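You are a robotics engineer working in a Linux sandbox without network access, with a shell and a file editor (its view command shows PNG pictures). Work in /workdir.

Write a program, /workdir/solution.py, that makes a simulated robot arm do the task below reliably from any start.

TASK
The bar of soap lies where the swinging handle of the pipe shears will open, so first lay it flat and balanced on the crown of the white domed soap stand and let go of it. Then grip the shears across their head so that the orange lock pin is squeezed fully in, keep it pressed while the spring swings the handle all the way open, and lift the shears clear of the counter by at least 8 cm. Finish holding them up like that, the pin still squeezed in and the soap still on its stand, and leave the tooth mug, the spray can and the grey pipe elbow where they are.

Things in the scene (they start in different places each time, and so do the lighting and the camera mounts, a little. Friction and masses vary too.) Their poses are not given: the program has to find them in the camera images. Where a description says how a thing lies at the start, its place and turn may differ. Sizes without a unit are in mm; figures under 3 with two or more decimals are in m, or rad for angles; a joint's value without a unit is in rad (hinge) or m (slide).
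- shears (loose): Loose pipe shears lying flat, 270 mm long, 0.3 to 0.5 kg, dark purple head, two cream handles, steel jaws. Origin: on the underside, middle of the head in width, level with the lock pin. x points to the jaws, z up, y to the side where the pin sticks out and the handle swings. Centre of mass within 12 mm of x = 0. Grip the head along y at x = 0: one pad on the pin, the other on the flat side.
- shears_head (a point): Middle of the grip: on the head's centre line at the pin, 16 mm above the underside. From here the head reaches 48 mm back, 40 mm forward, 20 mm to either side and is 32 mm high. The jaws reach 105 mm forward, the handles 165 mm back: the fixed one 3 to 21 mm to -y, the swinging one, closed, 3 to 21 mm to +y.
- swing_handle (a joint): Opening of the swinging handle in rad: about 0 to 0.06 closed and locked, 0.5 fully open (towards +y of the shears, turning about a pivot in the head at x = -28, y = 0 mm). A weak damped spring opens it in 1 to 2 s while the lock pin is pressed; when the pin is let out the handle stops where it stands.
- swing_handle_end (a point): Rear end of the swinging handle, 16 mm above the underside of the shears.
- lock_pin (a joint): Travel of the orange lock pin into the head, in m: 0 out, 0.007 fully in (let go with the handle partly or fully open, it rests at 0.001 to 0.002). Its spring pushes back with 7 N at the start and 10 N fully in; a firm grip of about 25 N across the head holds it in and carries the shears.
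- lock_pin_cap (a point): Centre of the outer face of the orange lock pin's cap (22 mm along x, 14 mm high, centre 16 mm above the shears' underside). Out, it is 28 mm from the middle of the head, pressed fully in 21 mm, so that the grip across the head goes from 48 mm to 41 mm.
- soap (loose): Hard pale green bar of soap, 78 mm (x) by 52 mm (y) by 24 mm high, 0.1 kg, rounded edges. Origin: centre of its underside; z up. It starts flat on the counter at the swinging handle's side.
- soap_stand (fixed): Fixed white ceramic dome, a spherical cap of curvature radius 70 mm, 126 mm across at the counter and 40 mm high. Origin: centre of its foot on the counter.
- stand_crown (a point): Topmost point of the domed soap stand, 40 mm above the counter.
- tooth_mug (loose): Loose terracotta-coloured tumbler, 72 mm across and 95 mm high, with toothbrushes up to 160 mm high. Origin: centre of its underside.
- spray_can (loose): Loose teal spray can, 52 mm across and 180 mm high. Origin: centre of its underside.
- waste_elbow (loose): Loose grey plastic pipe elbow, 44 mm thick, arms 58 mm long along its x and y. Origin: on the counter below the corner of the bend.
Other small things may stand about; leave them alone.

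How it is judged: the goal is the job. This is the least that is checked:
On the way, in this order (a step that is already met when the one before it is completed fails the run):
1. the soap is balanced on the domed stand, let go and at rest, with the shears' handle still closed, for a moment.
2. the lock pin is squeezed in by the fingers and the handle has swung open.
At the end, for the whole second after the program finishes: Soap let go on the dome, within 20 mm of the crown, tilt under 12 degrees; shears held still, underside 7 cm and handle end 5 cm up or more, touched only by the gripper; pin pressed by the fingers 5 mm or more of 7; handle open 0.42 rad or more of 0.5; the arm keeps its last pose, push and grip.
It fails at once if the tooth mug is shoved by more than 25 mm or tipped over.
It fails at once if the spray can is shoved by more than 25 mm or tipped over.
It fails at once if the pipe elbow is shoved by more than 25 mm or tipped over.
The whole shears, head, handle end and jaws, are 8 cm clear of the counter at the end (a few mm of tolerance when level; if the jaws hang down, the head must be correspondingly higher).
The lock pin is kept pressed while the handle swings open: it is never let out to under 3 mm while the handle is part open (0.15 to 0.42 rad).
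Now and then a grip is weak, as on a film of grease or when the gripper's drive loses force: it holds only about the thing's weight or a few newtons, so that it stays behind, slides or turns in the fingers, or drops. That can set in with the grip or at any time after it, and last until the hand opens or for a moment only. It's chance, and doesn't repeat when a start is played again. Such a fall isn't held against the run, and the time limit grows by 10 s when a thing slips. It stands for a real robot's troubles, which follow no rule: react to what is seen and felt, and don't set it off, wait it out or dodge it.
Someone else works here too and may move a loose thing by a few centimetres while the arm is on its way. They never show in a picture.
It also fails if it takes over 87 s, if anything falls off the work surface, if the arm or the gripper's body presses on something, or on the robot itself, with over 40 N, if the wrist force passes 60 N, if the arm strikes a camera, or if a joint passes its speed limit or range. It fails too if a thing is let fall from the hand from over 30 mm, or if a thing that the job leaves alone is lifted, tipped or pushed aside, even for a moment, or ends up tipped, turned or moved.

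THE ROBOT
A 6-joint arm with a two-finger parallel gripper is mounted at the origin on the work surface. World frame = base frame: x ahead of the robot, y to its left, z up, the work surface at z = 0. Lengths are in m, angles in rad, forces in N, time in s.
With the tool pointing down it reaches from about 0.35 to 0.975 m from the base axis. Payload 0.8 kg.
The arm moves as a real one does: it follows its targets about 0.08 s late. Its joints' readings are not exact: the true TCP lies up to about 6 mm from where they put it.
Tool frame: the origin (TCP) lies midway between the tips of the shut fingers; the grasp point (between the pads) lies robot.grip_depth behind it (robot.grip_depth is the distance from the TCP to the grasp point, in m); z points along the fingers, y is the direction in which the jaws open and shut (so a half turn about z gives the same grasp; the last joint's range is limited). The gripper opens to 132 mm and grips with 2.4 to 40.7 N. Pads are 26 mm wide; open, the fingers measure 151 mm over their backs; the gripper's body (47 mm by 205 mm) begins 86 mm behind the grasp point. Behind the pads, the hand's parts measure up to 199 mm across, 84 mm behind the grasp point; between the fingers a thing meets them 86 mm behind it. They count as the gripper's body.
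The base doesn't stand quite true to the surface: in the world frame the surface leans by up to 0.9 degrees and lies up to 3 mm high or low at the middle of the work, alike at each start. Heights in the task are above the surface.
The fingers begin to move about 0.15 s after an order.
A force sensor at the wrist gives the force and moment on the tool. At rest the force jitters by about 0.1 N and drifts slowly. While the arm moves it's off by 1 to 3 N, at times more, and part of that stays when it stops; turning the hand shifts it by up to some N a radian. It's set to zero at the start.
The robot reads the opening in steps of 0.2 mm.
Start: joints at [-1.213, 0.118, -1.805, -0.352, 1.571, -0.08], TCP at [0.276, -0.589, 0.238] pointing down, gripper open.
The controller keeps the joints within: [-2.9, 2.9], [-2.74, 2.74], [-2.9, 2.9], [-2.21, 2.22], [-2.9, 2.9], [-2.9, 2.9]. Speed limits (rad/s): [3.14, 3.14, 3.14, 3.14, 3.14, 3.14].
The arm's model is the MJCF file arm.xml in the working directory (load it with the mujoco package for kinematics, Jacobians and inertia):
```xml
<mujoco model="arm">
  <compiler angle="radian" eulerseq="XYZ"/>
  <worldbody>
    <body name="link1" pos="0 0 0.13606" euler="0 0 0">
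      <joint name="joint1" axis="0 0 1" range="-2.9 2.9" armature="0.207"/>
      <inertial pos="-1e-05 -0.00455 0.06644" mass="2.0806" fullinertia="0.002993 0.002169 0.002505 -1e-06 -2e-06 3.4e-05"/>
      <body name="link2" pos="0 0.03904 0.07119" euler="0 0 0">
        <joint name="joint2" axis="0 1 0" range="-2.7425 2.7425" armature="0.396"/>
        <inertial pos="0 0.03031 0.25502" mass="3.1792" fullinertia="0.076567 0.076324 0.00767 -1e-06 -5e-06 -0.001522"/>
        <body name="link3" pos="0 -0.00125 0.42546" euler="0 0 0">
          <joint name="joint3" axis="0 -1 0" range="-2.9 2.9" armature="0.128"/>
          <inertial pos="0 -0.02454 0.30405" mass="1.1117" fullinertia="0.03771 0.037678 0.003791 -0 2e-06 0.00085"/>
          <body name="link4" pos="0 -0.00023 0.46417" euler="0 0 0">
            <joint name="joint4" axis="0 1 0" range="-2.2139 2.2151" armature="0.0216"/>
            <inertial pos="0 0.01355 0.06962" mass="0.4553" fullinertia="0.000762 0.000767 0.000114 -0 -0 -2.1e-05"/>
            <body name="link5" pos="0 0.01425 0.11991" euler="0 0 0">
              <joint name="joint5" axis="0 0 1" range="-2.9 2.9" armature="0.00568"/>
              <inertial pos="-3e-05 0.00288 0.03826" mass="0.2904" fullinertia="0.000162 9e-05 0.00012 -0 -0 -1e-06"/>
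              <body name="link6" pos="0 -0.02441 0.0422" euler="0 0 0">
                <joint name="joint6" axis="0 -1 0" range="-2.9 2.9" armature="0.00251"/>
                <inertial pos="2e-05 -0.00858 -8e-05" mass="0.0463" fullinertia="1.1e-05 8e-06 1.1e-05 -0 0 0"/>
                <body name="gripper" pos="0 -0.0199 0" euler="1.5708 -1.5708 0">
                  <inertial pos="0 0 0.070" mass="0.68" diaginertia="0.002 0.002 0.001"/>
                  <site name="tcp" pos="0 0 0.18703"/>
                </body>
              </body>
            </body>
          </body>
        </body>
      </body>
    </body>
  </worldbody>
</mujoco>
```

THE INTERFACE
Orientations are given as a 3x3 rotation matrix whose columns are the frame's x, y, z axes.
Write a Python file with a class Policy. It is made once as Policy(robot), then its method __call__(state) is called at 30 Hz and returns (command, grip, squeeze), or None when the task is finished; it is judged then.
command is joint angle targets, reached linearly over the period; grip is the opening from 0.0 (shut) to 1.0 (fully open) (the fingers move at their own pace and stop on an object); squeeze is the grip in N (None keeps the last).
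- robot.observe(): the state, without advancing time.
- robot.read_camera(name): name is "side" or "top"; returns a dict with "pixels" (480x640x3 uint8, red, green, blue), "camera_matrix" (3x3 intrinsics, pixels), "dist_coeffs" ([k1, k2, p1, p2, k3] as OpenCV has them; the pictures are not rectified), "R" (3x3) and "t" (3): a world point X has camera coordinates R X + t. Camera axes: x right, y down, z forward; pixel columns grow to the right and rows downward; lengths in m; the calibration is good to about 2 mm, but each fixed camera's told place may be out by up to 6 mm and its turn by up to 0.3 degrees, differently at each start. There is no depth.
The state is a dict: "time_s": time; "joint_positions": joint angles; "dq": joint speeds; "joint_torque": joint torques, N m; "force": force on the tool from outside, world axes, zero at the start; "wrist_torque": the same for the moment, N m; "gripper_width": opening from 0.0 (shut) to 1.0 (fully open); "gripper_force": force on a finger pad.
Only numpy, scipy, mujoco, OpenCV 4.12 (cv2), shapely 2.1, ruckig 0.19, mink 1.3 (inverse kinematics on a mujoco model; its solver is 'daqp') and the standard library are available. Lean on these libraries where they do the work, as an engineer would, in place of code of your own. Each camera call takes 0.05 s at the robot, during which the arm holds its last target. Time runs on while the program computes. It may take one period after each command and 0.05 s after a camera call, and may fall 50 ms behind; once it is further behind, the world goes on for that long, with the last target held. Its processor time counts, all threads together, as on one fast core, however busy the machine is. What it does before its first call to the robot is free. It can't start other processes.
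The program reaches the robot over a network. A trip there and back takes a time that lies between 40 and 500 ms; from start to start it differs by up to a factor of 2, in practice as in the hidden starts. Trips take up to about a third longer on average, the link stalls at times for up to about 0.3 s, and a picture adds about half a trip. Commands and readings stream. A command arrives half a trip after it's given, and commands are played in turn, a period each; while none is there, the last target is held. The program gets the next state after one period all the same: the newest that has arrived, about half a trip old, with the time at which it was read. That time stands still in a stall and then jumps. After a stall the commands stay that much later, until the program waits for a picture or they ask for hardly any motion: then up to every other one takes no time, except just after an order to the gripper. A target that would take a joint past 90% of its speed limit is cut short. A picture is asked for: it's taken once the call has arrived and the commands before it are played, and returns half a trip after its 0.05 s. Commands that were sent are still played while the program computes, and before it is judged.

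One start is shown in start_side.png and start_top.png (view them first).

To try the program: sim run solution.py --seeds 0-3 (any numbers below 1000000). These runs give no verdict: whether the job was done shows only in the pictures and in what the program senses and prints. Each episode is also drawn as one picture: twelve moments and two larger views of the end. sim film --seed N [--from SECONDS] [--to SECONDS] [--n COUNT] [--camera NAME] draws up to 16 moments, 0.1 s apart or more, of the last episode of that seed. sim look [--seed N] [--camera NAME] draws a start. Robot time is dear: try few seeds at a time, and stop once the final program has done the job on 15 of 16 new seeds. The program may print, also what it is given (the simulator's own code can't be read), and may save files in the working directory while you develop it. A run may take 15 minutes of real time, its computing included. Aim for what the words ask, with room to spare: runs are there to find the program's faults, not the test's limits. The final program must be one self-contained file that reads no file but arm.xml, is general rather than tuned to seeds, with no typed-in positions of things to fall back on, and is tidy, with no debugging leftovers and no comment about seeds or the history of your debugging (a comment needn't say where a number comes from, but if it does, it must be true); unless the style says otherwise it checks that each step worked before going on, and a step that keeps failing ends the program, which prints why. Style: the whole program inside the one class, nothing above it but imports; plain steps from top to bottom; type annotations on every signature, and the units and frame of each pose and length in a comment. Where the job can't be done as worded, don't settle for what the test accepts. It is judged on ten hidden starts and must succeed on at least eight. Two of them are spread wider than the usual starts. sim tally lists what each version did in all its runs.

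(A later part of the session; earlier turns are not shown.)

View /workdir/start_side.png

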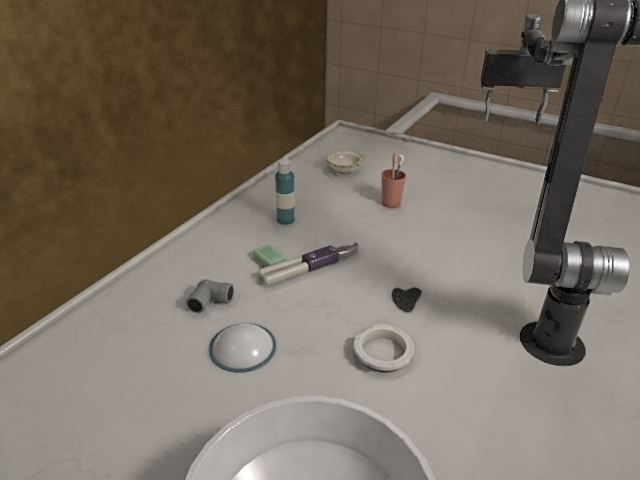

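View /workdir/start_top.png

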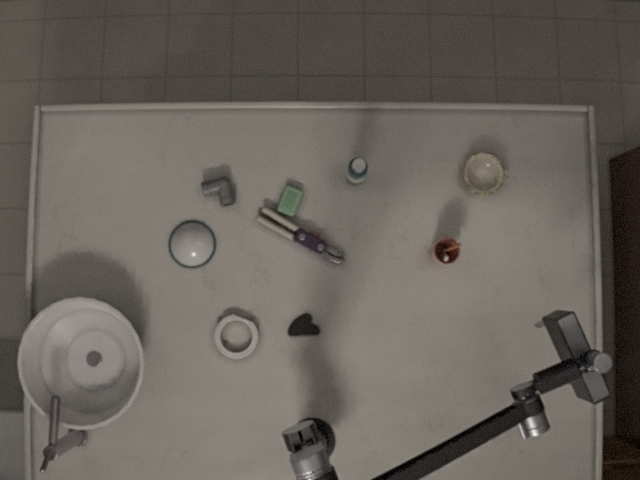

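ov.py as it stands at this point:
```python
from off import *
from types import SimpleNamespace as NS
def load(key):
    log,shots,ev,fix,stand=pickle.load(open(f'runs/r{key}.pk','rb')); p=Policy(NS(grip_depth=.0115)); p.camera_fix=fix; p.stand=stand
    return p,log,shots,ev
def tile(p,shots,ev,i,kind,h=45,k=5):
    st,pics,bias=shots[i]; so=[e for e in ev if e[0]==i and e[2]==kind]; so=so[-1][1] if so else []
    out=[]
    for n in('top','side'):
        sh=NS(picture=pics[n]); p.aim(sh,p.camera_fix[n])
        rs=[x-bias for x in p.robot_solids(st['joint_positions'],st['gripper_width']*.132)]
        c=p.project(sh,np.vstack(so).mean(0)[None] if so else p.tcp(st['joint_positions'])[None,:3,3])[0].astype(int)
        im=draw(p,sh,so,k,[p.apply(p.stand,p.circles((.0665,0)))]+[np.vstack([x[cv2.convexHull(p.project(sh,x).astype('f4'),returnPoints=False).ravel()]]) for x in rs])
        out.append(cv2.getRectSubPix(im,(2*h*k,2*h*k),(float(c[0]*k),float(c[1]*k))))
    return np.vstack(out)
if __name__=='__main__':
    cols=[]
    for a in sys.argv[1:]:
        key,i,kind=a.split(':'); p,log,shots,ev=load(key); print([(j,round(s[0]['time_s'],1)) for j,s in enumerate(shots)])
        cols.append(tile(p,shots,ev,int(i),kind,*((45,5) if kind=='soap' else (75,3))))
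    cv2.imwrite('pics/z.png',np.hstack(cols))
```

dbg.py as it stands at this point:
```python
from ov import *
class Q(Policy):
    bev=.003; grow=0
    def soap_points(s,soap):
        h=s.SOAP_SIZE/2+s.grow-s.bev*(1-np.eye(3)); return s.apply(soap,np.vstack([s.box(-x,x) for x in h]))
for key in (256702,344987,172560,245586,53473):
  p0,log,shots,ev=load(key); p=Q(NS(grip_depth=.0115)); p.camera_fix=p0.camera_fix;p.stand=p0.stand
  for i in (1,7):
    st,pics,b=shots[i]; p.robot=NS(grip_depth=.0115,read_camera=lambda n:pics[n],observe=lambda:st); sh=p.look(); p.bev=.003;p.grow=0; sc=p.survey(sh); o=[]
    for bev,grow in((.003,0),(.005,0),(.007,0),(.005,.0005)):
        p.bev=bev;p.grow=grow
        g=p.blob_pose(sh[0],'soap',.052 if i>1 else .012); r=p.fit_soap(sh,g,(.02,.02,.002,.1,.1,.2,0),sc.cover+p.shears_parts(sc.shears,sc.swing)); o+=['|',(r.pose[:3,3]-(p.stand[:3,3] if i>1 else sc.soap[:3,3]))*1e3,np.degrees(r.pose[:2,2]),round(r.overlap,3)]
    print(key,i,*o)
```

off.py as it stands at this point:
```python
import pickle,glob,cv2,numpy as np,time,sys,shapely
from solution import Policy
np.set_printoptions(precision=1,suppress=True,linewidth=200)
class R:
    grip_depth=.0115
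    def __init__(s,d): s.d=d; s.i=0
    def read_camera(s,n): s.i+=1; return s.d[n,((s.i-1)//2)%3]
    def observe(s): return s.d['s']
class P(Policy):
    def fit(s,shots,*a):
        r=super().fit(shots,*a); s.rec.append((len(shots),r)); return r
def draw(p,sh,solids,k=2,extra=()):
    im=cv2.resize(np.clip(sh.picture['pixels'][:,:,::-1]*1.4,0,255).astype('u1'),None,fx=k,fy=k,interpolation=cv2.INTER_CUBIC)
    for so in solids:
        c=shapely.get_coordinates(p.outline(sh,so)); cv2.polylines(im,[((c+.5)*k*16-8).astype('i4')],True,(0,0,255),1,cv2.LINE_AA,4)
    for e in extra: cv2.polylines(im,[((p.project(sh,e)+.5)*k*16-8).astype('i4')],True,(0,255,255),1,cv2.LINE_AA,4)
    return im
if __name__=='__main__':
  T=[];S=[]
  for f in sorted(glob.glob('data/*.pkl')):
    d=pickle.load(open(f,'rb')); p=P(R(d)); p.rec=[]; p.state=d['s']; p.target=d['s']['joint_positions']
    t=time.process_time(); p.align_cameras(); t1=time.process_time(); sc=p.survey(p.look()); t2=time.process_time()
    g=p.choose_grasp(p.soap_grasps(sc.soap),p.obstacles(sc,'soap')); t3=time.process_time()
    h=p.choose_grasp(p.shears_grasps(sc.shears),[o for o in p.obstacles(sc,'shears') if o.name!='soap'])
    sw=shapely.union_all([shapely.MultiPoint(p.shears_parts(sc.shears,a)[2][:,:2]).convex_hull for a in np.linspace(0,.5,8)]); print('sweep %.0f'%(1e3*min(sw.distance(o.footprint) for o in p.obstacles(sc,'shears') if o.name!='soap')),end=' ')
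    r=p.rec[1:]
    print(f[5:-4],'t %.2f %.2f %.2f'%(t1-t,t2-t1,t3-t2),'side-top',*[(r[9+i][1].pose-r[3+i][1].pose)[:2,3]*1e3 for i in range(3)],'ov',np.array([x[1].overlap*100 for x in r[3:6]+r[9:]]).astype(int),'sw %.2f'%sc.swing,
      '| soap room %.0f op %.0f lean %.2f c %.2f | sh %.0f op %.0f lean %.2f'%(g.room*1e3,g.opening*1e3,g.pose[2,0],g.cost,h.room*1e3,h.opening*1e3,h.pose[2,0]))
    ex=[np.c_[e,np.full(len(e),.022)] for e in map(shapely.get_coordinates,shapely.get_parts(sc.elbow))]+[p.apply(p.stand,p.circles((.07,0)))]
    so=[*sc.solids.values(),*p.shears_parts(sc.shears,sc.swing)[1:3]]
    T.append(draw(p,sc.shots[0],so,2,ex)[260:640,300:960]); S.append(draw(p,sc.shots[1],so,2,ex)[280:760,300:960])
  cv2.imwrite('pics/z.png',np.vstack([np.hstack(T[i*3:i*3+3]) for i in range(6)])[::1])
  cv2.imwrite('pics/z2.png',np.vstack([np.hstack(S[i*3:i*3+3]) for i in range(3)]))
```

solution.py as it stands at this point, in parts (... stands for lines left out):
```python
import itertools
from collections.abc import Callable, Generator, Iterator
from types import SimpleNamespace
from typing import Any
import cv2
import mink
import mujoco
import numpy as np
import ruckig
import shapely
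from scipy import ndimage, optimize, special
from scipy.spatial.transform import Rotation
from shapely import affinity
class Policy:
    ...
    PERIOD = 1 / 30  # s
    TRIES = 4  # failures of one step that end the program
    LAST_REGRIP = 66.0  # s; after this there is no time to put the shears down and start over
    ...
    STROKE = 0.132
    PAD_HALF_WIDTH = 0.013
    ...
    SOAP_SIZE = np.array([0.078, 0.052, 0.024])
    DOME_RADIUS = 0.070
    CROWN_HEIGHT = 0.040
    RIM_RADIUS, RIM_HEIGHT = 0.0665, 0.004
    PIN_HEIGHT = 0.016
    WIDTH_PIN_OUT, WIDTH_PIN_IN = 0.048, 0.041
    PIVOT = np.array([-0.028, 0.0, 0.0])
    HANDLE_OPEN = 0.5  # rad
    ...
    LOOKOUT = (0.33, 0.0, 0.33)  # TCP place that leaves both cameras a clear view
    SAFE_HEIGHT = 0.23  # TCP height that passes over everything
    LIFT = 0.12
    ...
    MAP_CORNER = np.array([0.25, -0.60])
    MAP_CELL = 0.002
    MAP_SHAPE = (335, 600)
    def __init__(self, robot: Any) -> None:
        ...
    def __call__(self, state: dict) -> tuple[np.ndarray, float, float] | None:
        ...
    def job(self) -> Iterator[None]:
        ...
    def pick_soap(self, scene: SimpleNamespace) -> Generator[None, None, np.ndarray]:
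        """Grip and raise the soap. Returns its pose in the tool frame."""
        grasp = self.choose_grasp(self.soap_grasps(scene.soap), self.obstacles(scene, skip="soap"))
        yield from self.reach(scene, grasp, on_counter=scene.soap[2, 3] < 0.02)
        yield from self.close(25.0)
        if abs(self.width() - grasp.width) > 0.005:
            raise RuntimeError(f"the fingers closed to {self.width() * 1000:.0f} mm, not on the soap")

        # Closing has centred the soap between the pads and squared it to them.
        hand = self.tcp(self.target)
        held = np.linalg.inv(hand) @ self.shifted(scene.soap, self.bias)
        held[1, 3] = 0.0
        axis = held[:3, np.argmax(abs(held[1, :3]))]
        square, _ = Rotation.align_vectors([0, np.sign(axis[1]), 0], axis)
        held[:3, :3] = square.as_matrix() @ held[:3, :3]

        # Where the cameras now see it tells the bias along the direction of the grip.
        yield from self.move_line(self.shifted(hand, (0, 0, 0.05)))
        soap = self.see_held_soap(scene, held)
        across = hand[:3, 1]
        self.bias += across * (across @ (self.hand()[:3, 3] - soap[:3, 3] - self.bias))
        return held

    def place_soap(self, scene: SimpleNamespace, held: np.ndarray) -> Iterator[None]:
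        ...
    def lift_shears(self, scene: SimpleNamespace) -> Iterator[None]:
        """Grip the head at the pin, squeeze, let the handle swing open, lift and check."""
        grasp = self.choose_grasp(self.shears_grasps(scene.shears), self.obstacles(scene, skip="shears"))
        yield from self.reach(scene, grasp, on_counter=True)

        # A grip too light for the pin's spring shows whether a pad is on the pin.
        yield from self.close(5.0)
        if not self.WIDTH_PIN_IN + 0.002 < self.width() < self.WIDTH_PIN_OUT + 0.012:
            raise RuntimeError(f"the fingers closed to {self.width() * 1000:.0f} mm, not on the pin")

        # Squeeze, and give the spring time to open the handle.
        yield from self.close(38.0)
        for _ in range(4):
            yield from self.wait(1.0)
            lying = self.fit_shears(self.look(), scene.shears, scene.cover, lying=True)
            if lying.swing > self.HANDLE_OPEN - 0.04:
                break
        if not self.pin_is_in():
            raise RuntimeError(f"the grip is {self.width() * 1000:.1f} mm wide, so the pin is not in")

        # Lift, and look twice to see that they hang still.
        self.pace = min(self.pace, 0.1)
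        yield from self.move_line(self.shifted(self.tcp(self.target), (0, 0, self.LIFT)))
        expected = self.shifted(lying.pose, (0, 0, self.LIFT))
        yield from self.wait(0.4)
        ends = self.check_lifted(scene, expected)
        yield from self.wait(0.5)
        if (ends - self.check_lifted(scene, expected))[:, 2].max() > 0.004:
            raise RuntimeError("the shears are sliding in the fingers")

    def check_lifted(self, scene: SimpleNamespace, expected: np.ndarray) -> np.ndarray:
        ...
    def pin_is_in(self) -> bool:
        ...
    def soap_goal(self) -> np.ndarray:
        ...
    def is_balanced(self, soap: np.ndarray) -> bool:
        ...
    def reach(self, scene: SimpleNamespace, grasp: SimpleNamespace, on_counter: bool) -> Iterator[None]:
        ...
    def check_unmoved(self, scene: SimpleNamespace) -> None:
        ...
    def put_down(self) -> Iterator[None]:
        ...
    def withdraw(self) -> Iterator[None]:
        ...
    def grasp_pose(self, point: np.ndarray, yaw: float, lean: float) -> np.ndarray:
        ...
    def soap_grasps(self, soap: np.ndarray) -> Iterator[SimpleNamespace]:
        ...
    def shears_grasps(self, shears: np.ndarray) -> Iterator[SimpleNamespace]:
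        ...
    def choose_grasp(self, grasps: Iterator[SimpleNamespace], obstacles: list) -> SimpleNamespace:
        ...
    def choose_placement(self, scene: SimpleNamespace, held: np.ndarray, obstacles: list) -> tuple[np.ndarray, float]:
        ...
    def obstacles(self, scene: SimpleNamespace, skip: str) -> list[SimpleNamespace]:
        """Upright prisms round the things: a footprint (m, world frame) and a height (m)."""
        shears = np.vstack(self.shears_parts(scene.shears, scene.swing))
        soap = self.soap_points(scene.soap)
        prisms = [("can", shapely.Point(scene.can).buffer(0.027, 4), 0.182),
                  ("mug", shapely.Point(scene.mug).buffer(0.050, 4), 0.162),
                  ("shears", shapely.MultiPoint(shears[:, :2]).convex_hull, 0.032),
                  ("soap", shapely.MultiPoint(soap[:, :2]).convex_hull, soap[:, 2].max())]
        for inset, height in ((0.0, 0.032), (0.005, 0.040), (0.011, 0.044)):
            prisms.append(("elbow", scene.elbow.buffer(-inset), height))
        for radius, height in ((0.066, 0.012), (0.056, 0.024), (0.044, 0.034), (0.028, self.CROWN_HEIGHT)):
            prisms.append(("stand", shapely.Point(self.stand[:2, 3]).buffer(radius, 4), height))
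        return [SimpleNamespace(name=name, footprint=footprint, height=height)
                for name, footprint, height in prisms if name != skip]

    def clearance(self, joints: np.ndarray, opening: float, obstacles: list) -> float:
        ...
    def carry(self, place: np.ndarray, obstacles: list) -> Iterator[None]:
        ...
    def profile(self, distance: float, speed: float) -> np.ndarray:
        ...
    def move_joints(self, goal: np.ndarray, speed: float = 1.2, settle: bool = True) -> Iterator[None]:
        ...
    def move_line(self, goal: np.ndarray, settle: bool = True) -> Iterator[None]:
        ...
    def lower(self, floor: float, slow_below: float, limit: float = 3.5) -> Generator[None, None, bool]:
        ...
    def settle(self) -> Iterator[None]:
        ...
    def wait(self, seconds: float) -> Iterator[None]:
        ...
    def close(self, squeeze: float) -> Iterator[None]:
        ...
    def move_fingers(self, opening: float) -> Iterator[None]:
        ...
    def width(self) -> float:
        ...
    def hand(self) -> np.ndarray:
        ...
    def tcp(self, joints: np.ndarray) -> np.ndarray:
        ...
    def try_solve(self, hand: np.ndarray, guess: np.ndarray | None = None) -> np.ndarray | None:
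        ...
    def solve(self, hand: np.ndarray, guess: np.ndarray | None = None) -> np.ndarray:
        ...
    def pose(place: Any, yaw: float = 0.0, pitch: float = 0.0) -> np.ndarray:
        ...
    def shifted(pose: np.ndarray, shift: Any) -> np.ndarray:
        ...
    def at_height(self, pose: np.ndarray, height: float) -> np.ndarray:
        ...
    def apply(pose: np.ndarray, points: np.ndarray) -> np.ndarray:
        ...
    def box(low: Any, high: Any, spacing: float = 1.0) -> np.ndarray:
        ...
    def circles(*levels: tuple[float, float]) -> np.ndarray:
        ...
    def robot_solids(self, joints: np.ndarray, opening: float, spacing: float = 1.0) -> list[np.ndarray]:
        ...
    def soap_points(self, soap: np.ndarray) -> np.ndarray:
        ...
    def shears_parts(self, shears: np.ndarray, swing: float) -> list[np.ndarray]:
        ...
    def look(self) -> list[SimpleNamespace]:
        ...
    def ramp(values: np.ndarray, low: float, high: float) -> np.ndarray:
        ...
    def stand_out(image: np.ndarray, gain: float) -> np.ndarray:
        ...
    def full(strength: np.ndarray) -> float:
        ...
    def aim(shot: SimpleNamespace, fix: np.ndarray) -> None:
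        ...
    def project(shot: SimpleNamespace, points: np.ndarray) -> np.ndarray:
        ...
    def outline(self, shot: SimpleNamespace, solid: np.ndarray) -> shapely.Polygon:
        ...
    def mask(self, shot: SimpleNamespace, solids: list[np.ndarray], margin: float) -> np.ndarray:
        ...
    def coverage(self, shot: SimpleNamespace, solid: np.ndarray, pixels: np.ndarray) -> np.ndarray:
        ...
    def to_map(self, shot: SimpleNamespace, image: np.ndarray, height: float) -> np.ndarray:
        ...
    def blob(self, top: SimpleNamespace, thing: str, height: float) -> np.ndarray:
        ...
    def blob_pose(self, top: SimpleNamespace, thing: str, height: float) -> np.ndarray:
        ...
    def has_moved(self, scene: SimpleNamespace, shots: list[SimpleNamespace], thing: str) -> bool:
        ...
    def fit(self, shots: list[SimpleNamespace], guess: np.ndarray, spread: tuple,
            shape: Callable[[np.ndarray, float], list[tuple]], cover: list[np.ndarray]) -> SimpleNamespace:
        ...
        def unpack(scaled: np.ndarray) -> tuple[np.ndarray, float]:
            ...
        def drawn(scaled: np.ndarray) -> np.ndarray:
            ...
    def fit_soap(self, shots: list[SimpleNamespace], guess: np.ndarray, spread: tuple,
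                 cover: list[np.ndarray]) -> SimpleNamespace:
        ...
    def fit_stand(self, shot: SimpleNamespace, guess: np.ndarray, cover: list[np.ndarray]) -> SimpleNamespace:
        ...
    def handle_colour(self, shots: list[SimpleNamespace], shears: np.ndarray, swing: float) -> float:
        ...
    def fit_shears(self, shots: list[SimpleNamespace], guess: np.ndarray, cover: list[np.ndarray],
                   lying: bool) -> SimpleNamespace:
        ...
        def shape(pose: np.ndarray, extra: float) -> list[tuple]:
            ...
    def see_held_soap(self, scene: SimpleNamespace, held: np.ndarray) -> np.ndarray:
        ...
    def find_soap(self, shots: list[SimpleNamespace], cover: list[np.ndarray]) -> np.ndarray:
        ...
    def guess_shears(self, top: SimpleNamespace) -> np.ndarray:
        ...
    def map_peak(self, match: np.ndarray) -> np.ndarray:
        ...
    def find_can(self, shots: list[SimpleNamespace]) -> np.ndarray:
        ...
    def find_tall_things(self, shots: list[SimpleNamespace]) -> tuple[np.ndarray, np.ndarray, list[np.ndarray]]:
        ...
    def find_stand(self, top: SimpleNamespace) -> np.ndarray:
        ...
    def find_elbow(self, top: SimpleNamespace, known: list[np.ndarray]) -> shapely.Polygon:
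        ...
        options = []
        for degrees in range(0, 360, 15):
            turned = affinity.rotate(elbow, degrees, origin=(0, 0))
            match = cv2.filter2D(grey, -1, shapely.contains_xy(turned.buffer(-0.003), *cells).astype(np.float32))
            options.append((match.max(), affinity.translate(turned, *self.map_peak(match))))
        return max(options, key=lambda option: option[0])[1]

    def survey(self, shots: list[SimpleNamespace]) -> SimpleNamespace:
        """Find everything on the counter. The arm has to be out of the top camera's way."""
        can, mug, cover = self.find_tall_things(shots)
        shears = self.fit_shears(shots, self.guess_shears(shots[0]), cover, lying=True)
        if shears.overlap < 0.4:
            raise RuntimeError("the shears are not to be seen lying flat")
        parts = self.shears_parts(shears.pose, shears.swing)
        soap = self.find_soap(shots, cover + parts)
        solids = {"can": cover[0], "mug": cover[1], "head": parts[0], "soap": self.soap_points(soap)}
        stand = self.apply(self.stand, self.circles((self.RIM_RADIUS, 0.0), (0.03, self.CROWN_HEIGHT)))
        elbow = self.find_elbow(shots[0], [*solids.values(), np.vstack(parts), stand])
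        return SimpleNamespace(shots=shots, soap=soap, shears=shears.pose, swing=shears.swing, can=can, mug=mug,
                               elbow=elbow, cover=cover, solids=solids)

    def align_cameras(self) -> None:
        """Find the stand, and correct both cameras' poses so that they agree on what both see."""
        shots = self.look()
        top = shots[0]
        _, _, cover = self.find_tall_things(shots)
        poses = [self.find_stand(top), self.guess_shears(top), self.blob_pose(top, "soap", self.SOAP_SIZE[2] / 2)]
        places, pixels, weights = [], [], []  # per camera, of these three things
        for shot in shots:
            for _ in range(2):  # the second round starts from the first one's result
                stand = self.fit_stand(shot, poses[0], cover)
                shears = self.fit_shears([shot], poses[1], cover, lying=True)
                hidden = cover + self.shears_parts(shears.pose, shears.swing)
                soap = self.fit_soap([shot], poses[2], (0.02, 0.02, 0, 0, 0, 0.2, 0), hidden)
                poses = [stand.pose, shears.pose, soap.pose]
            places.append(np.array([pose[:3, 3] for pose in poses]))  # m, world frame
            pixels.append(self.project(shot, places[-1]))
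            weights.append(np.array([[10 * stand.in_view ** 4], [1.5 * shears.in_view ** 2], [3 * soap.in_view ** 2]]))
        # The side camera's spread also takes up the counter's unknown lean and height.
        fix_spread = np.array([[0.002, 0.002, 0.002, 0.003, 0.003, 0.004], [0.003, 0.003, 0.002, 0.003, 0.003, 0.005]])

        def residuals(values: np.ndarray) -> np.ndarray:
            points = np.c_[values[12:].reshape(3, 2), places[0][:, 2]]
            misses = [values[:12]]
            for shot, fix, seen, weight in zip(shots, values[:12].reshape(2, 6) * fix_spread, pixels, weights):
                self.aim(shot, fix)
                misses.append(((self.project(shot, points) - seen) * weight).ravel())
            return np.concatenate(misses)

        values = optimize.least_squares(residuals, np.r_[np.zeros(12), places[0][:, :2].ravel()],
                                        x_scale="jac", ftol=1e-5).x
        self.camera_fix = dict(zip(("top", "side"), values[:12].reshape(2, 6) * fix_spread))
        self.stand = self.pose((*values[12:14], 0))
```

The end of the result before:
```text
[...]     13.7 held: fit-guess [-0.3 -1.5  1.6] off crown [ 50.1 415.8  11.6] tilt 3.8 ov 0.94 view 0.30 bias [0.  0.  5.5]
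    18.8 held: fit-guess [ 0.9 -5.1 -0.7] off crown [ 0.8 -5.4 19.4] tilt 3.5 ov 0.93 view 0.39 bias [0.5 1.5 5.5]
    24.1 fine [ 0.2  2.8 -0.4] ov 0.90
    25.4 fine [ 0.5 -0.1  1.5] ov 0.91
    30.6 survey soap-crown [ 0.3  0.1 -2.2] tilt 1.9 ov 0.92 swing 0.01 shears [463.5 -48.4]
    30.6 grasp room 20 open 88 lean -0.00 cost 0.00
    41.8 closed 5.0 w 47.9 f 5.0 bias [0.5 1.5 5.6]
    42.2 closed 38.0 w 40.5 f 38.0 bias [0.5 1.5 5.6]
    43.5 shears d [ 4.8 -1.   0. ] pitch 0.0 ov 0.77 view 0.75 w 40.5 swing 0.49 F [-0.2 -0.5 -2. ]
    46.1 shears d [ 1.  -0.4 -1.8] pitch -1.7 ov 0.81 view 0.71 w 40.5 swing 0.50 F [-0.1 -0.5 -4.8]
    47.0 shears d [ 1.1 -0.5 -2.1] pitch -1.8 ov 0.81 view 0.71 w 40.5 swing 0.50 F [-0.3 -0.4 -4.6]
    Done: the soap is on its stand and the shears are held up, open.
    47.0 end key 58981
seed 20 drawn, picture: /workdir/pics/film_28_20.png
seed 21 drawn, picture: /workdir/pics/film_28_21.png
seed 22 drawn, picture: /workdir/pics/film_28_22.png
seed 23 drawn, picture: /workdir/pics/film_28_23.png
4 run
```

```bash
cd /workdir; python - <<'E'
from ov import *
p,log,shots,ev=load(397349)
for st,q,o,sq in log[::3]:
    if 11<st['time_s']<14.5 or 27.4<st['time_s']<29: print('%.2f'%st['time_s'],(p.tcp(st['joint_positions'])[2,3]*1e3).round(1),st['force'],'%.1f %.1f'%(st['gripper_width']*132,st['gripper_force']),o)
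E
```

View /workdir/pics/film_28_20.png

```text
11.40 8.2 [-0.8 -1.   0.1] 92.0 0.0 0.0
11.50 8.2 [-0.8 -0.9 -0. ] 92.0 0.0 0.0
11.60 8.2 [-0.9 -0.9  0. ] 90.6 0.0 0.0
11.70 8.2 [-0.7 -1.   0. ] 74.6 0.0 0.0
11.79 8.2 [-0.7 -0.9 -0.1] 56.3 0.0 0.0
11.90 8.2 [-0.7 -1.   0. ] 52.3 24.6 0.0
12.00 8.2 [-0.8 -1.   0.1] 52.3 24.6 0.0
12.09 8.1 [-0.8 -1.1 -0.1] 51.8 7.5 0.0
12.19 8.1 [-0.7 -1.1 -0.2] 51.8 7.2 0.0
12.29 8.1 [-0.6 -1.2 -0.7] 51.8 7.2 0.0
12.40 10.7 [-0.8 -1.1 -1. ] 51.8 7.2 0.0
12.50 17.2 [-1.  -1.1 -1.7] 51.8 7.2 0.0
12.60 28.2 [-1.1 -0.6 -0.7] 51.6 7.2 0.0
12.70 41.4 [-0.3 -1.2 -0.8] 13.7 0.0 0.0
12.79 51.3 [-0.6 -1.  -0.2] 2.1 0.0 0.0
12.90 58.2 [-1.  -1.2  0.4] 0.5 0.0 0.0
12.99 59.5 [-0.7 -0.9  0.2] 0.5 0.0 0.0
13.10 59.0 [-1.1 -0.7  0.1] 0.5 0.0 0.0
13.53 59.2 [-0.7 -0.8  0.1] 0.5 0.0 0.092
13.62 59.1 [-0.8 -0.6  0.1] 0.5 0.0 0.092
13.73 59.2 [-0.7 -1.   0.1] 1.9 0.0 0.092
13.82 59.1 [-0.8 -0.8  0. ] 16.3 0.0 0.092
13.93 59.2 [-0.8 -0.8 -0. ] 37.9 0.0 0.092
14.03 59.1 [-0.9 -0.9 -0.2] 58.3 0.0 0.092
14.12 59.2 [-0.8 -0.8 -0.2] 77.2 0.0 0.092
14.22 59.1 [-0.8 -0.8 -0.1] 90.1 0.0 0.092
14.33 59.3 [-0.5 -0.7 -0.1] 91.8 0.0 0.092
14.43 59.7 [-0.7 -0.7  0.1] 92.0 0.0 0.092
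27.61 8.5 [-0.6 -0.7 -0. ] 92.0 0.0 0.0
27.71 8.5 [-0.6 -0.6 -0.1] 92.0 0.0 0.0
27.81 8.5 [-0.6 -0.8 -0.1] 86.3 0.0 0.0
27.91 8.5 [-0.7 -0.6 -0.2] 68.1 0.0 0.0
28.01 8.5 [-0.7 -0.8  0.1] 52.7 24.4 0.0
28.11 8.5 [-0.7 -0.7 -0. ] 52.7 24.4 0.0
28.20 8.5 [-0.7 -0.8 -0. ] 52.7 24.4 0.0
28.30 8.5 [-0.7 -0.7 -0.1] 52.7 24.4 0.0
28.41 8.6 [-0.6 -0.7 -0. ] 52.7 24.4 0.0
28.51 8.6 [-0.6 -0.7 -1. ] 52.7 24.4 0.0
28.60 10.5 [-0.2 -1.2 -1.6] 52.7 24.4 0.0
28.71 18.6 [ 0.3 -0.8 -0.2] 52.7 24.4 0.0
28.81 28.1 [-0.8 -0.4 -1. ] 52.7 24.4 0.0
28.91 38.9 [-0.6 -0.5 -2.1] 52.7 24.4 0.0
```

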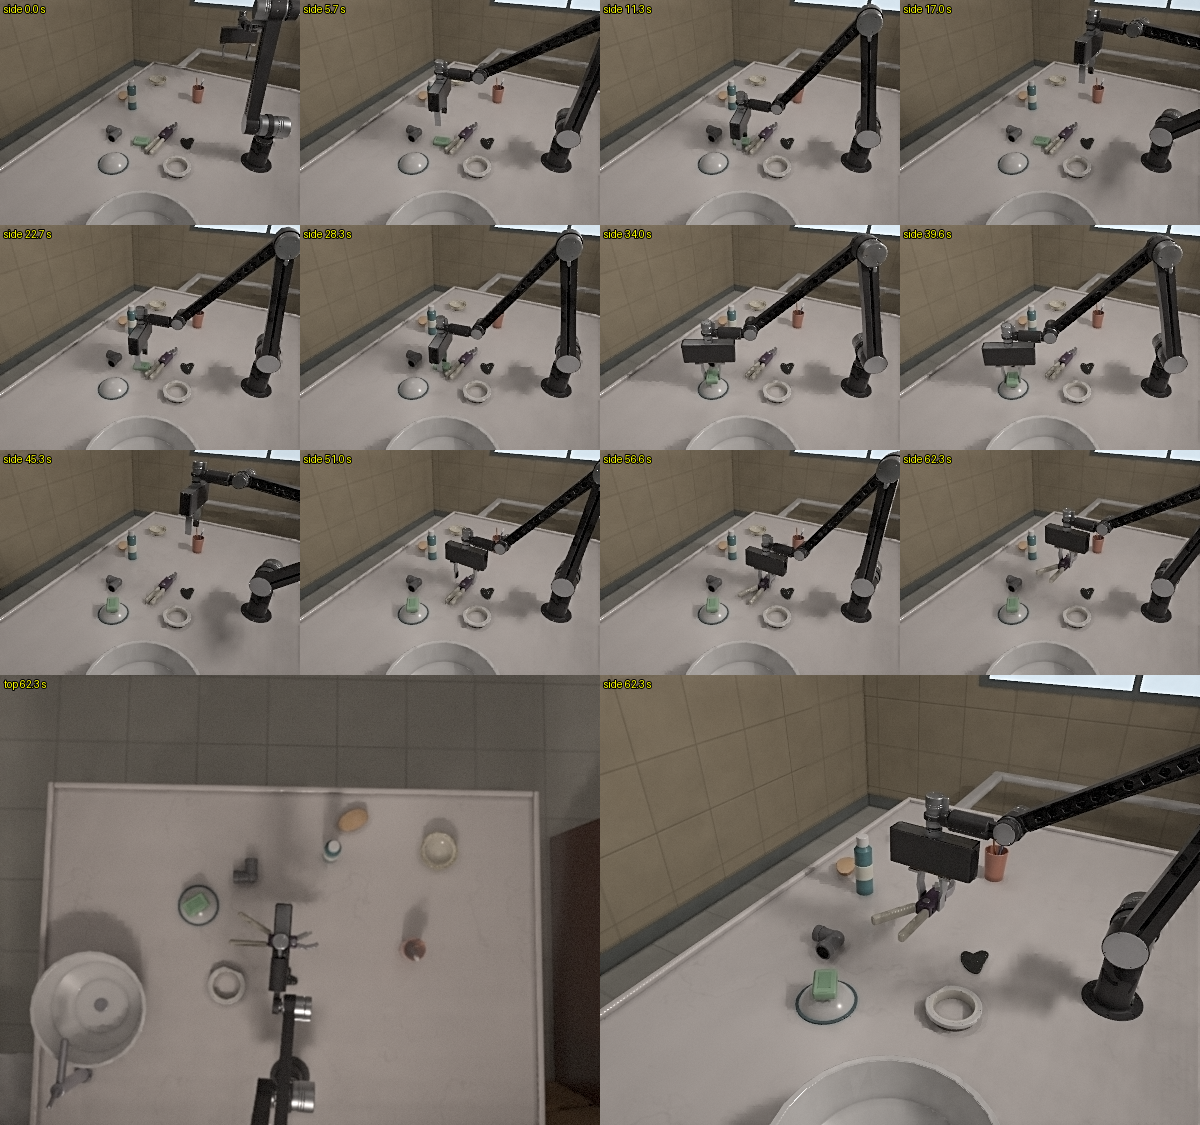

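```bash
cd /workdir; python - <<'E'
s=open('solution.py').read()
def rep(a,b):
    global s
    assert s.count(a)==1,(s.count(a),a); s=s.replace(a,b)
def between(a,b,new):
    global s
    i=s.index(a); j=s.index(b,i); s=s[:i]+new+s[j:]
rep('''        yield from self.close(25.0)
''','''        yield from self.close(25.0)
        if self.state["gripper_force"] < 15.0:
            print("The grip on the soap feels weak; gripping again.")
            yield from self.move_fingers(grasp.opening)
            yield from self.close(25.0)
''')
between('        # Squeeze, and give','        # Lift, and look','''        # Squeeze, and give the spring time to open the handle.
        for _ in range(2):
            yield from self.close(38.0)
            for _ in range(4):
                yield from self.wait(1.0)
                lying = self.fit_shears(self.look(), scene.shears, scene.cover, lying=True)
                if lying.swing > self.HANDLE_OPEN - 0.04 or not self.pin_is_in():
                    break
            if self.pin_is_in():
                break
            print(f"The grip on the shears is {self.width() * 1000:.1f} mm wide; letting go.")
            yield from self.move_fingers(grasp.opening)
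        else:
            raise RuntimeError("the fingers do not hold the pin in")

''')
rep('''        for inset, height in''','''        prisms += [("other", footprint, 0.05) for footprint in scene.others]
        for inset, height in''')
rep('''                "rim": np''','''                "other": ((light < 0.5) | (warmth > 0.25)).astype(np.float32),
                "rim": np''')
rep('''    def survey(''','''    def find_other_things(self, top: SimpleNamespace, known: list[np.ndarray]) -> list[shapely.Polygon]:
        """Footprints (m, world frame) of dark or strongly coloured things outside the `known` solids."""
        seen = self.to_map(top, top.colour["other"] * (top.free & ~self.mask(top, known, 2.0)), 0.01) > 0.5
        labels, count = ndimage.label(ndimage.binary_opening(seen, np.ones((11, 11))))
        return [shapely.multipoints(self.MAP_CORNER + self.MAP_CELL * np.argwhere(labels == label)).convex_hull.buffer(0.004, 2)
                for label in range(1, count + 1)]

    def survey(''')
between('        elbow = self.find_elbow(','    def align_cameras','''        known = [*solids.values(), np.vstack(parts), stand]
        elbow = self.find_elbow(shots[0], known)
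        others = [other for other in self.find_other_things(shots[0], known) if not elbow.contains(other.centroid)]
        return SimpleNamespace(shots=shots, soap=soap, shears=shears.pose, swing=shears.swing, can=can, mug=mug,
                               elbow=elbow, others=others, cover=cover, solids=solids)

''')
open('solution.py','w').write(s)
t=open('off.py').read()
t=t.replace("    r=p.rec[1:]","    print([(int(o.centroid.x*100),int(o.centroid.y*100)) for o in sc.others],end=' ')\n    r=p.rec[1:]")
open('off.py','w').write(t)
E
OMP_NUM_THREADS=1 OPENBLAS_NUM_THREADS=1 python off.py | sed 's/side-top.*sw//; s/sweep//' 
cat > inject.py <<'E'

_Log = Policy
class Policy(_Log):
    n1=0; n2=0; t1=None; phase=None
    def carry(s,*a):
        s.n1+=1; s.phase='carry' if s.n1==1 else None; s.k=0
        yield from super().carry(*a); s.phase=None
    def __call__(s,st):
        r=super().__call__(st)
        if r is None: return r
        if s.phase=='carry':
            s.k+=1
            if 38<s.k<50: return r[0],.55,r[2]
        if s.squeeze==38 and s.n2<25 and (s.n2 or s.hand()[2,3]>.11):
            s.n2+=1; return r[0],r[1],2.4
        return r
E
cat solution.py tail.py inject.py > dev_inject.py; sim run dev_inject.py --seeds 24-26
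```

```text
 115 [(31, 2), (83, -19)] p00 t 0.41 0.53 0.01  0.04 | soap room 20 op 92 lean -0.00 c 0.00 | sh 20 op 88 lean -0.00
 54 [(31, 2), (83, -19)] p01 t 0.49 0.71 0.15  0.00 | soap room 20 op 92 lean 0.56 c 0.18 | sh 20 op 88 lean -0.00
 108 [(31, 2), (83, -19)] q125739 t 0.47 0.65 0.01  0.01 | soap room 20 op 92 lean -0.00 c 0.00 | sh 20 op 88 lean -0.00
 107 [(31, 2), (84, -19)] q157198 t 0.47 0.58 0.01  0.09 | soap room 20 op 92 lean -0.00 c 0.00 | sh 20 op 88 lean -0.00
 86 [(31, 2), (84, -19)] q16562 t 0.41 0.52 0.01  0.05 | soap room 20 op 92 lean -0.00 c 0.00 | sh 20 op 88 lean -0.00
 26 [(32, 2), (84, -19)] q172560 t 0.44 0.58 1.21  0.00 | soap room 11 op 68 lean -0.56 c 0.27 | sh 11 op 64 lean -0.56
 42 [(31, 2), (84, -20)] q245586 t 0.41 0.51 1.27  0.03 | soap room 17 op 82 lean -0.39 c 0.30 | sh 20 op 88 lean -0.00
 65 [(31, 3), (83, -19)] q272374 t 0.46 0.56 0.77  0.01 | soap room 14 op 82 lean 0.39 c 0.12 | sh 20 op 88 lean -0.48
 42 [(31, 1), (83, -20)] q277708 t 0.55 0.62 1.10  0.01 | soap room 13 op 74 lean 0.56 c 0.27 | sh 20 op 88 lean -0.00
 124 [(83, -19)] q302805 t 0.48 0.59 0.01  -0.00 | soap room 20 op 92 lean -0.00 c 0.00 | sh 20 op 88 lean -0.00
 56 [(31, 2), (84, -20)] q323541 t 0.45 0.56 0.59  -0.00 | soap room 18 op 92 lean -0.20 c 0.24 | sh 20 op 88 lean -0.00
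 70 [(30, 4), (32, 2), (84, -19)] q414522 t 0.47 0.50 0.06  0.01 | soap room 20 op 92 lean 0.39 c 0.12 | sh 20 op 88 lean -0.72
 70 [(31, 2), (83, -19)] q43757 t 0.49 0.57 0.01  0.00 | soap room 20 op 92 lean -0.00 c 0.00 | sh 20 op 88 lean -0.00
 98 [(84, -20)] q45533 t 0.45 0.54 0.01  -0.00 | soap room 20 op 92 lean -0.00 c 0.00 | sh 20 op 88 lean -0.48
 45 [(84, -19)] q53473 t 0.47 0.63 1.08  0.00 | soap room 14 op 74 lean -0.00 c 0.09 | sh 20 op 88 lean -0.00
 127 [(31, 1), (84, -20)] q58474 t 0.47 0.52 0.01  0.01 | soap room 20 op 92 lean -0.00 c 0.00 | sh 20 op 88 lean -0.00
 90 [(32, 2), (84, -19)] q65275 t 0.41 0.64 0.01  0.04 | soap room 20 op 92 lean -0.00 c 0.00 | sh 20 op 88 lean -0.00
 102 [(31, 3), (84, -19)] q89635 t 0.47 0.58 0.01  -0.01 | soap room 20 op 92 lean -0.00 c 0.00 | sh 20 op 88 lean -0.48
seed 24: stopped at 87.00 s: out of time (87.0 s, 3.9 s of it while the program computed)
  peaks (forces smoothed over 0.04 s; joint_speed as a share of its limit): {'wrist_N': 6.88, 'joint_speed': 0.7}
  printed:
    0.9 survey soap-crown [152.8 357.3 -40. ] tilt 0.0 ov 0.93 swing -0.00 shears [579.9 -52.6]
    0.9 grasp room 20 open 92 lean -0.00 cost 0.00
    11.4 closed 25.0 w 51.8 f 25.0 bias [0.  0.  5.1]
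    12.8 held: fit-guess [ 6.7 -1.3 -0.2] off crown [159.3 356.    9.9] tilt 4.6 ov 0.95 view 0.28 bias [0.  0.  5.1]
    At 17.7 s, step with the soap: the soap has slipped out of the fingers.
    21.8 survey soap-crown [148.4 366.8 -40. ] tilt 0.0 ov 0.92 swing -0.01 shears [579.9 -52.7]
    21.8 grasp room 20 open 92 lean -0.00 cost 0.09
    32.4 closed 25.0 w 51.8 f 24.9 bias [-0.5 -1.2  5.2]
    33.8 held: fit-guess [ 6.7 -2.5  0.7] off crown [154.9 364.2  10.7] tilt 4.6 ov 0.95 view 0.32 bias [-0.5 -1.2  5.2]
    38.7 held: fit-guess [ 1.2 -7.8  1.5] off crown [ 1.5 -8.  21.8] tilt 5.0 ov 0.94 view 0.45 bias [-1.1 -2.3  5.2]
    43.9 fine [-0.9  0.3  0.6] ov 0.92
    49.8 survey soap-crown [-0.8 -0.  -2. ] tilt 3.0 ov 0.93 swing 0.01 shears [579.9 -52.7]
    49.8 grasp room 20 open 88 lean -0.00 cost 0.00
    61.6 closed 5.0 w 47.9 f 5.0 bias [-1.1 -2.3  5.1]
    61.9 closed 38.0 w 40.5 f 38.0 bias [-1.1 -2.3  5.1]
    63.2 shears d [ 2.1 -1.5  0. ] pitch 0.0 ov 0.79 view 0.74 w 40.5 swing 0.49 F [-0.2  0.5 -0.9]
    At 66.8 s, step with the shears: the grip is 0.5 mm wide, so the pin is not held in.
    71.5 survey soap-crown [-0.9  0.1 -2. ] tilt 3.3 ov 0.93 swing -0.15 shears [552.3 -49.4]
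    71.5 grasp room 20 open 88 lean -0.00 cost 0.00
    83.3 closed 5.0 w 31.9 f 5.0 bias [-1.1 -2.3  5.2]
    At 83.3 s, step with the shears: the fingers closed to 32 mm, not on the pin.
seed 25: stopped at 87.00 s: out of time (87.0 s, 5.42 s of it while the program computed)
  peaks (forces smoothed over 0.04 s; joint_speed as a share of its limit): {'wrist_N': 9.35, 'joint_speed': 0.69}
  printed:
    1.0 survey soap-crown [ 167.5 -441.1  -40. ] tilt 0.0 ov 0.91 swing -0.00 shears [ 523.9 -214.8]
    1.0 grasp room 18 open 82 lean -0.72 cost 0.42
    13.3 closed 25.0 w 51.8 f 24.9 bias [0.  0.  2.7]
    14.4 held: fit-guess [ 1.4  1.7 -0.1] off crown [ 168.4 -439.3    9.9] tilt 1.3 ov 0.93 view 0.58 bias [0.  0.  2.7]
    At 19.4 s, step with the soap: the soap has slipped out of the fingers.
    23.7 survey soap-crown [ 189.5 -455.   -40. ] tilt 0.0 ov 0.93 swing 0.01 shears [ 523.9 -214.7]
    23.7 grasp room 20 open 92 lean -0.00 cost 0.09
    35.7 closed 25.0 w 51.8 f 25.0 bias [-0.7 -1.9  4. ]
    37.0 held: fit-guess [-1.3  0.   1.2] off crown [ 188.  -454.9   11.3] tilt 1.6 ov 0.94 view 0.36 bias [-0.7 -1.9  4. ]
    42.6 held: fit-guess [-4.5  1.7 -1.7] off crown [-4.2  1.6 18.6] tilt 1.0 ov 0.91 view 0.51 bias [ 0.1 -1.3  4. ]
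    47.6 fine [-1.4  0.2  0.9] ov 0.91
    53.3 survey soap-crown [-1.1  0.4 -0.8] tilt 3.7 ov 0.88 swing 0.02 shears [ 524.  -214.7]
    53.3 grasp room 20 open 88 lean -0.48 cost 0.15
    64.7 closed 5.0 w 47.9 f 6.6 bias [ 0.1 -1.3  4. ]
    65.1 closed 38.0 w 40.5 f 38.3 bias [ 0.1 -1.3  4. ]
    66.5 shears d [0.1 0.2 0. ] pitch 0.0 ov 0.82 view 0.53 w 40.5 swing 0.54 F [ 0.1 -0.1 -2.1]
    At 70.1 s, step with the shears: the grip is 0.5 mm wide, so the pin is not held in.
    74.8 survey soap-crown [-1.1  0.5 -0.6] tilt 3.8 ov 0.89 swing 0.51 shears [ 533.4 -206.2]
    74.8 grasp room 17 open 88 lean -0.56 cost 0.18
seed 26: stopped at 87.00 s: out of time (87.0 s, 6.13 s of it while the program computed)
  peaks (forces smoothed over 0.04 s; joint_speed as a share of its limit): {'wrist_N': 14.11, 'joint_speed': 0.69}
  printed:
    1.0 survey soap-crown [ 70.7 418.  -40. ] tilt 0.0 ov 0.88 swing 0.05 shears [544.9  -8.4]
    1.0 grasp room 14 open 92 lean -0.20 cost 0.06
    13.8 closed 25.0 w 51.8 f 25.0 bias [0.  0.  5.4]
    15.3 held: fit-guess [-0.3  5.6  1.9] off crown [ 70.  423.7  11.6] tilt 1.1 ov 0.91 view 0.11 bias [0.  0.  5.4]
    At 22.0 s, step with the soap: the soap has slipped out of the fingers.
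    26.3 survey soap-crown [ 62.8 413.  -40. ] tilt 0.0 ov 0.88 swing 0.00 shears [544.5  -8.7]
    26.3 grasp room 11 open 92 lean -0.20 cost 0.06
    39.6 closed 25.0 w 51.8 f 3.5 bias [ 1.  -5.5  5.2]
    The grip on the soap feels weak; gripping again.
    41.1 closed 25.0 w 51.8 f 25.0 bias [ 1.  -5.5  5.2]
    42.7 held: fit-guess [-1.1  1.3  1.9] off crown [ 61.3 414.2  11.6] tilt 0.5 ov 0.86 view 0.10 bias [ 1.  -5.5  5.2]
    48.8 held: fit-guess [-0.9 -4.1 -0.7] off crown [-0.4 -4.5 19.8] tilt 3.6 ov 0.93 view 0.50 bias [ 1.1 -6.9  5.2]
    54.1 fine [-1.3  2.2 -0.4] ov 0.92
    56.1 fine [-0.1 -0.1  0.4] ov 0.92
    60.9 survey soap-crown [-0.6  2.3 -1.7] tilt 1.9 ov 0.92 swing 0.05 shears [544.1  -8.6]
    60.9 grasp room 20 open 88 lean 0.20 cost 0.06
    71.0 closed 5.0 w 47.9 f 5.0 bias [ 1.1 -6.9  5. ]
    71.4 closed 38.0 w 40.5 f 38.0 bias [ 1.1 -6.9  5. ]
    72.7 shears d [1.8 0.1 0. ] pitch 0.0 ov 0.65 view 0.42 w 40.5 swing 0.55 F [-0.3  0.1  0.3]
    At 76.8 s, step with the shears: the grip is 0.5 mm wide, so the pin is not held in.
    81.3 survey soap-crown [-0.8  2.2 -1.7] tilt 1.8 ov 0.92 swing 0.52 shears [550.8  -3.4]
    81.3 grasp room 20 open 88 lean 0.39 cost 0.12
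seed 24 drawn, picture: /workdir/pics/film_31_24.png
seed 25 drawn, picture: /workdir/pics/film_31_25.png
seed 26 drawn, picture: /workdir/pics/film_31_26.png
3 run
```

```bash
cd /workdir; sim film --seed 24 --from 64.2 --to 66.6 --n 12 --camera side
```

View /workdir/pics/film_31_24.png

```text
picture: /workdir/pics/part_1_24.png
```

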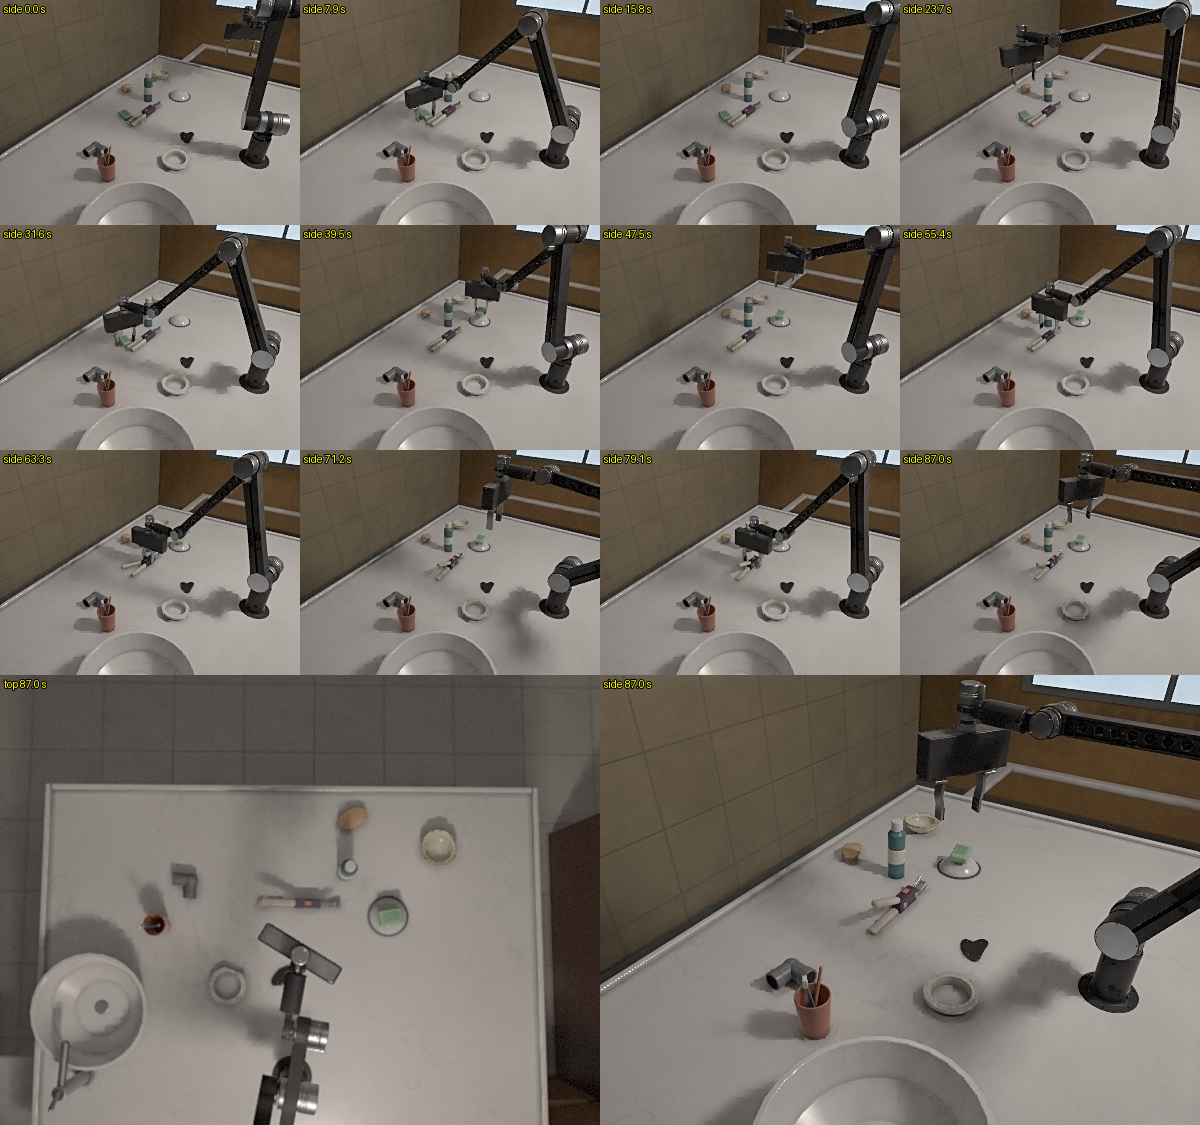

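```bash
cd /workdir; cat > dbg.py <<'E'
from ov import *
import copy
def count(p,sc,shots,thing,shift):
    out=[]
    for b,now in zip(sc.shots,shots):
        so=sc.solids[thing]; d=(p.project(b,so+shift)-p.project(b,so)).mean(0)
        col=cv2.warpAffine(b.colour[thing].astype('f4'),np.c_[np.eye(2),d],(640,480))
        near=p.mask(now,[so+shift],25.)&b.free&now.free; full=p.full(col[near]); was=cv2.dilate(col,np.ones((3,3)))>.3*full
        out.append(np.count_nonzero(near&~was&(now.colour[thing]>.8*full)))
    return max(out)
for f in sorted(glob.glob('runs/*.pk')):
    key=f[6:-3]; p,log,shots,ev=load(key)
    def look(i):
        st,pics,b=shots[i]; p.bias=b; p.robot=NS(grip_depth=.0115,read_camera=lambda n:pics[n],observe=lambda:st); return p.look()
    sv=[i for i,s in enumerate(shots) if i and p.tcp(s[0]['joint_positions'])[0,3]<.34]
    for i,thing in ((sv[0],'soap'),(sv[-1],'head')):
        sc=p.survey(look(i)); o=[]
        for j in (i+2,i+3):
            sh=look(j)
            if shots[j][0]['gripper_width']<.42: continue
            o+=['| fp',[count(p,sc,sh,t,np.zeros(3)) for t in('soap','head','can','mug')],'20mm',sorted(count(p,sc,sh,thing,.02*np.array([np.cos(a),np.sin(a),0])) for a in np.arange(8)*np.pi/4)]
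        print(key,thing,*o)
E
python dbg.py | sed 's/np.int64(\([0-9]*\))/\1/g'
```

View /workdir/pics/part_1_24.png

```text
136691 soap | fp [0, 0, 0, 0] 20mm [30, 33, 35, 51, 52, 68, 73, 85] | fp [0, 0, 0, 0] 20mm [5, 24, 24, 32, 34, 37, 53, 60]
136691 head | fp [0, 0, 0, 0] 20mm [10, 16, 37, 58, 59, 72, 74, 80] | fp [0, 0, 0, 0] 20mm [0, 8, 39, 52, 56, 56, 57, 67]
172560 soap | fp [0, 0, 0, 0] 20mm [23, 26, 44, 52, 53, 55, 57, 72]
172560 head | fp [0, 0, 0, 0] 20mm [14, 43, 63, 80, 81, 84, 84, 105]
245586 soap | fp [0, 0, 0, 0] 20mm [26, 44, 51, 61, 67, 70, 111, 122]
245586 head | fp [0, 0, 0, 0] 20mm [1, 12, 34, 39, 45, 51, 61, 68]
256702 soap | fp [0, 0, 0, 0] 20mm [30, 32, 48, 59, 66, 66, 68, 71]
256702 head | fp [0, 0, 0, 0] 20mm [19, 23, 27, 42, 45, 51, 58, 59]
344987 soap | fp [0, 0, 0, 0] 20mm [3, 4, 26, 27, 41, 50, 78, 81]
344987 head | fp [0, 0, 0, 0] 20mm [25, 30, 44, 49, 74, 83, 87, 94]
386637 soap | fp [0, 0, 0, 0] 20mm [6, 29, 40, 49, 62, 77, 82, 99] | fp [0, 0, 0, 0] 20mm [9, 28, 39, 46, 61, 71, 80, 94]
386637 head | fp [0, 0, 0, 0] 20mm [11, 26, 26, 49, 63, 66, 68, 72] | fp [0, 0, 0, 0] 20mm [0, 0, 7, 11, 13, 27, 49, 62]
397349 soap | fp [0, 0, 0, 0] 20mm [18, 20, 33, 51, 54, 85, 91, 102] | fp [0, 0, 0, 0] 20mm [7, 7, 9, 22, 26, 46, 73, 95]
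397349 head | fp [0, 0, 0, 0] 20mm [17, 33, 37, 52, 64, 77, 98, 110] | fp [0, 0, 0, 0] 20mm [26, 35, 54, 57, 65, 75, 78, 85]
53473 soap | fp [0, 0, 0, 0] 20mm [39, 46, 68, 77, 79, 89, 108, 116]
53473 head | fp [0, 0, 0, 0] 20mm [12, 17, 54, 58, 59, 59, 88, 91]
58981 soap | fp [0, 0, 0, 0] 20mm [23, 24, 31, 53, 54, 59, 79, 98] | fp [0, 0, 0, 0] 20mm [23, 24, 29, 44, 47, 55, 83, 103]
58981 head | fp [0, 0, 0, 0] 20mm [8, 18, 19, 30, 31, 60, 79, 92] | fp [0, 0, 0, 0] 20mm [10, 15, 15, 15, 20, 21, 22, 34]
```

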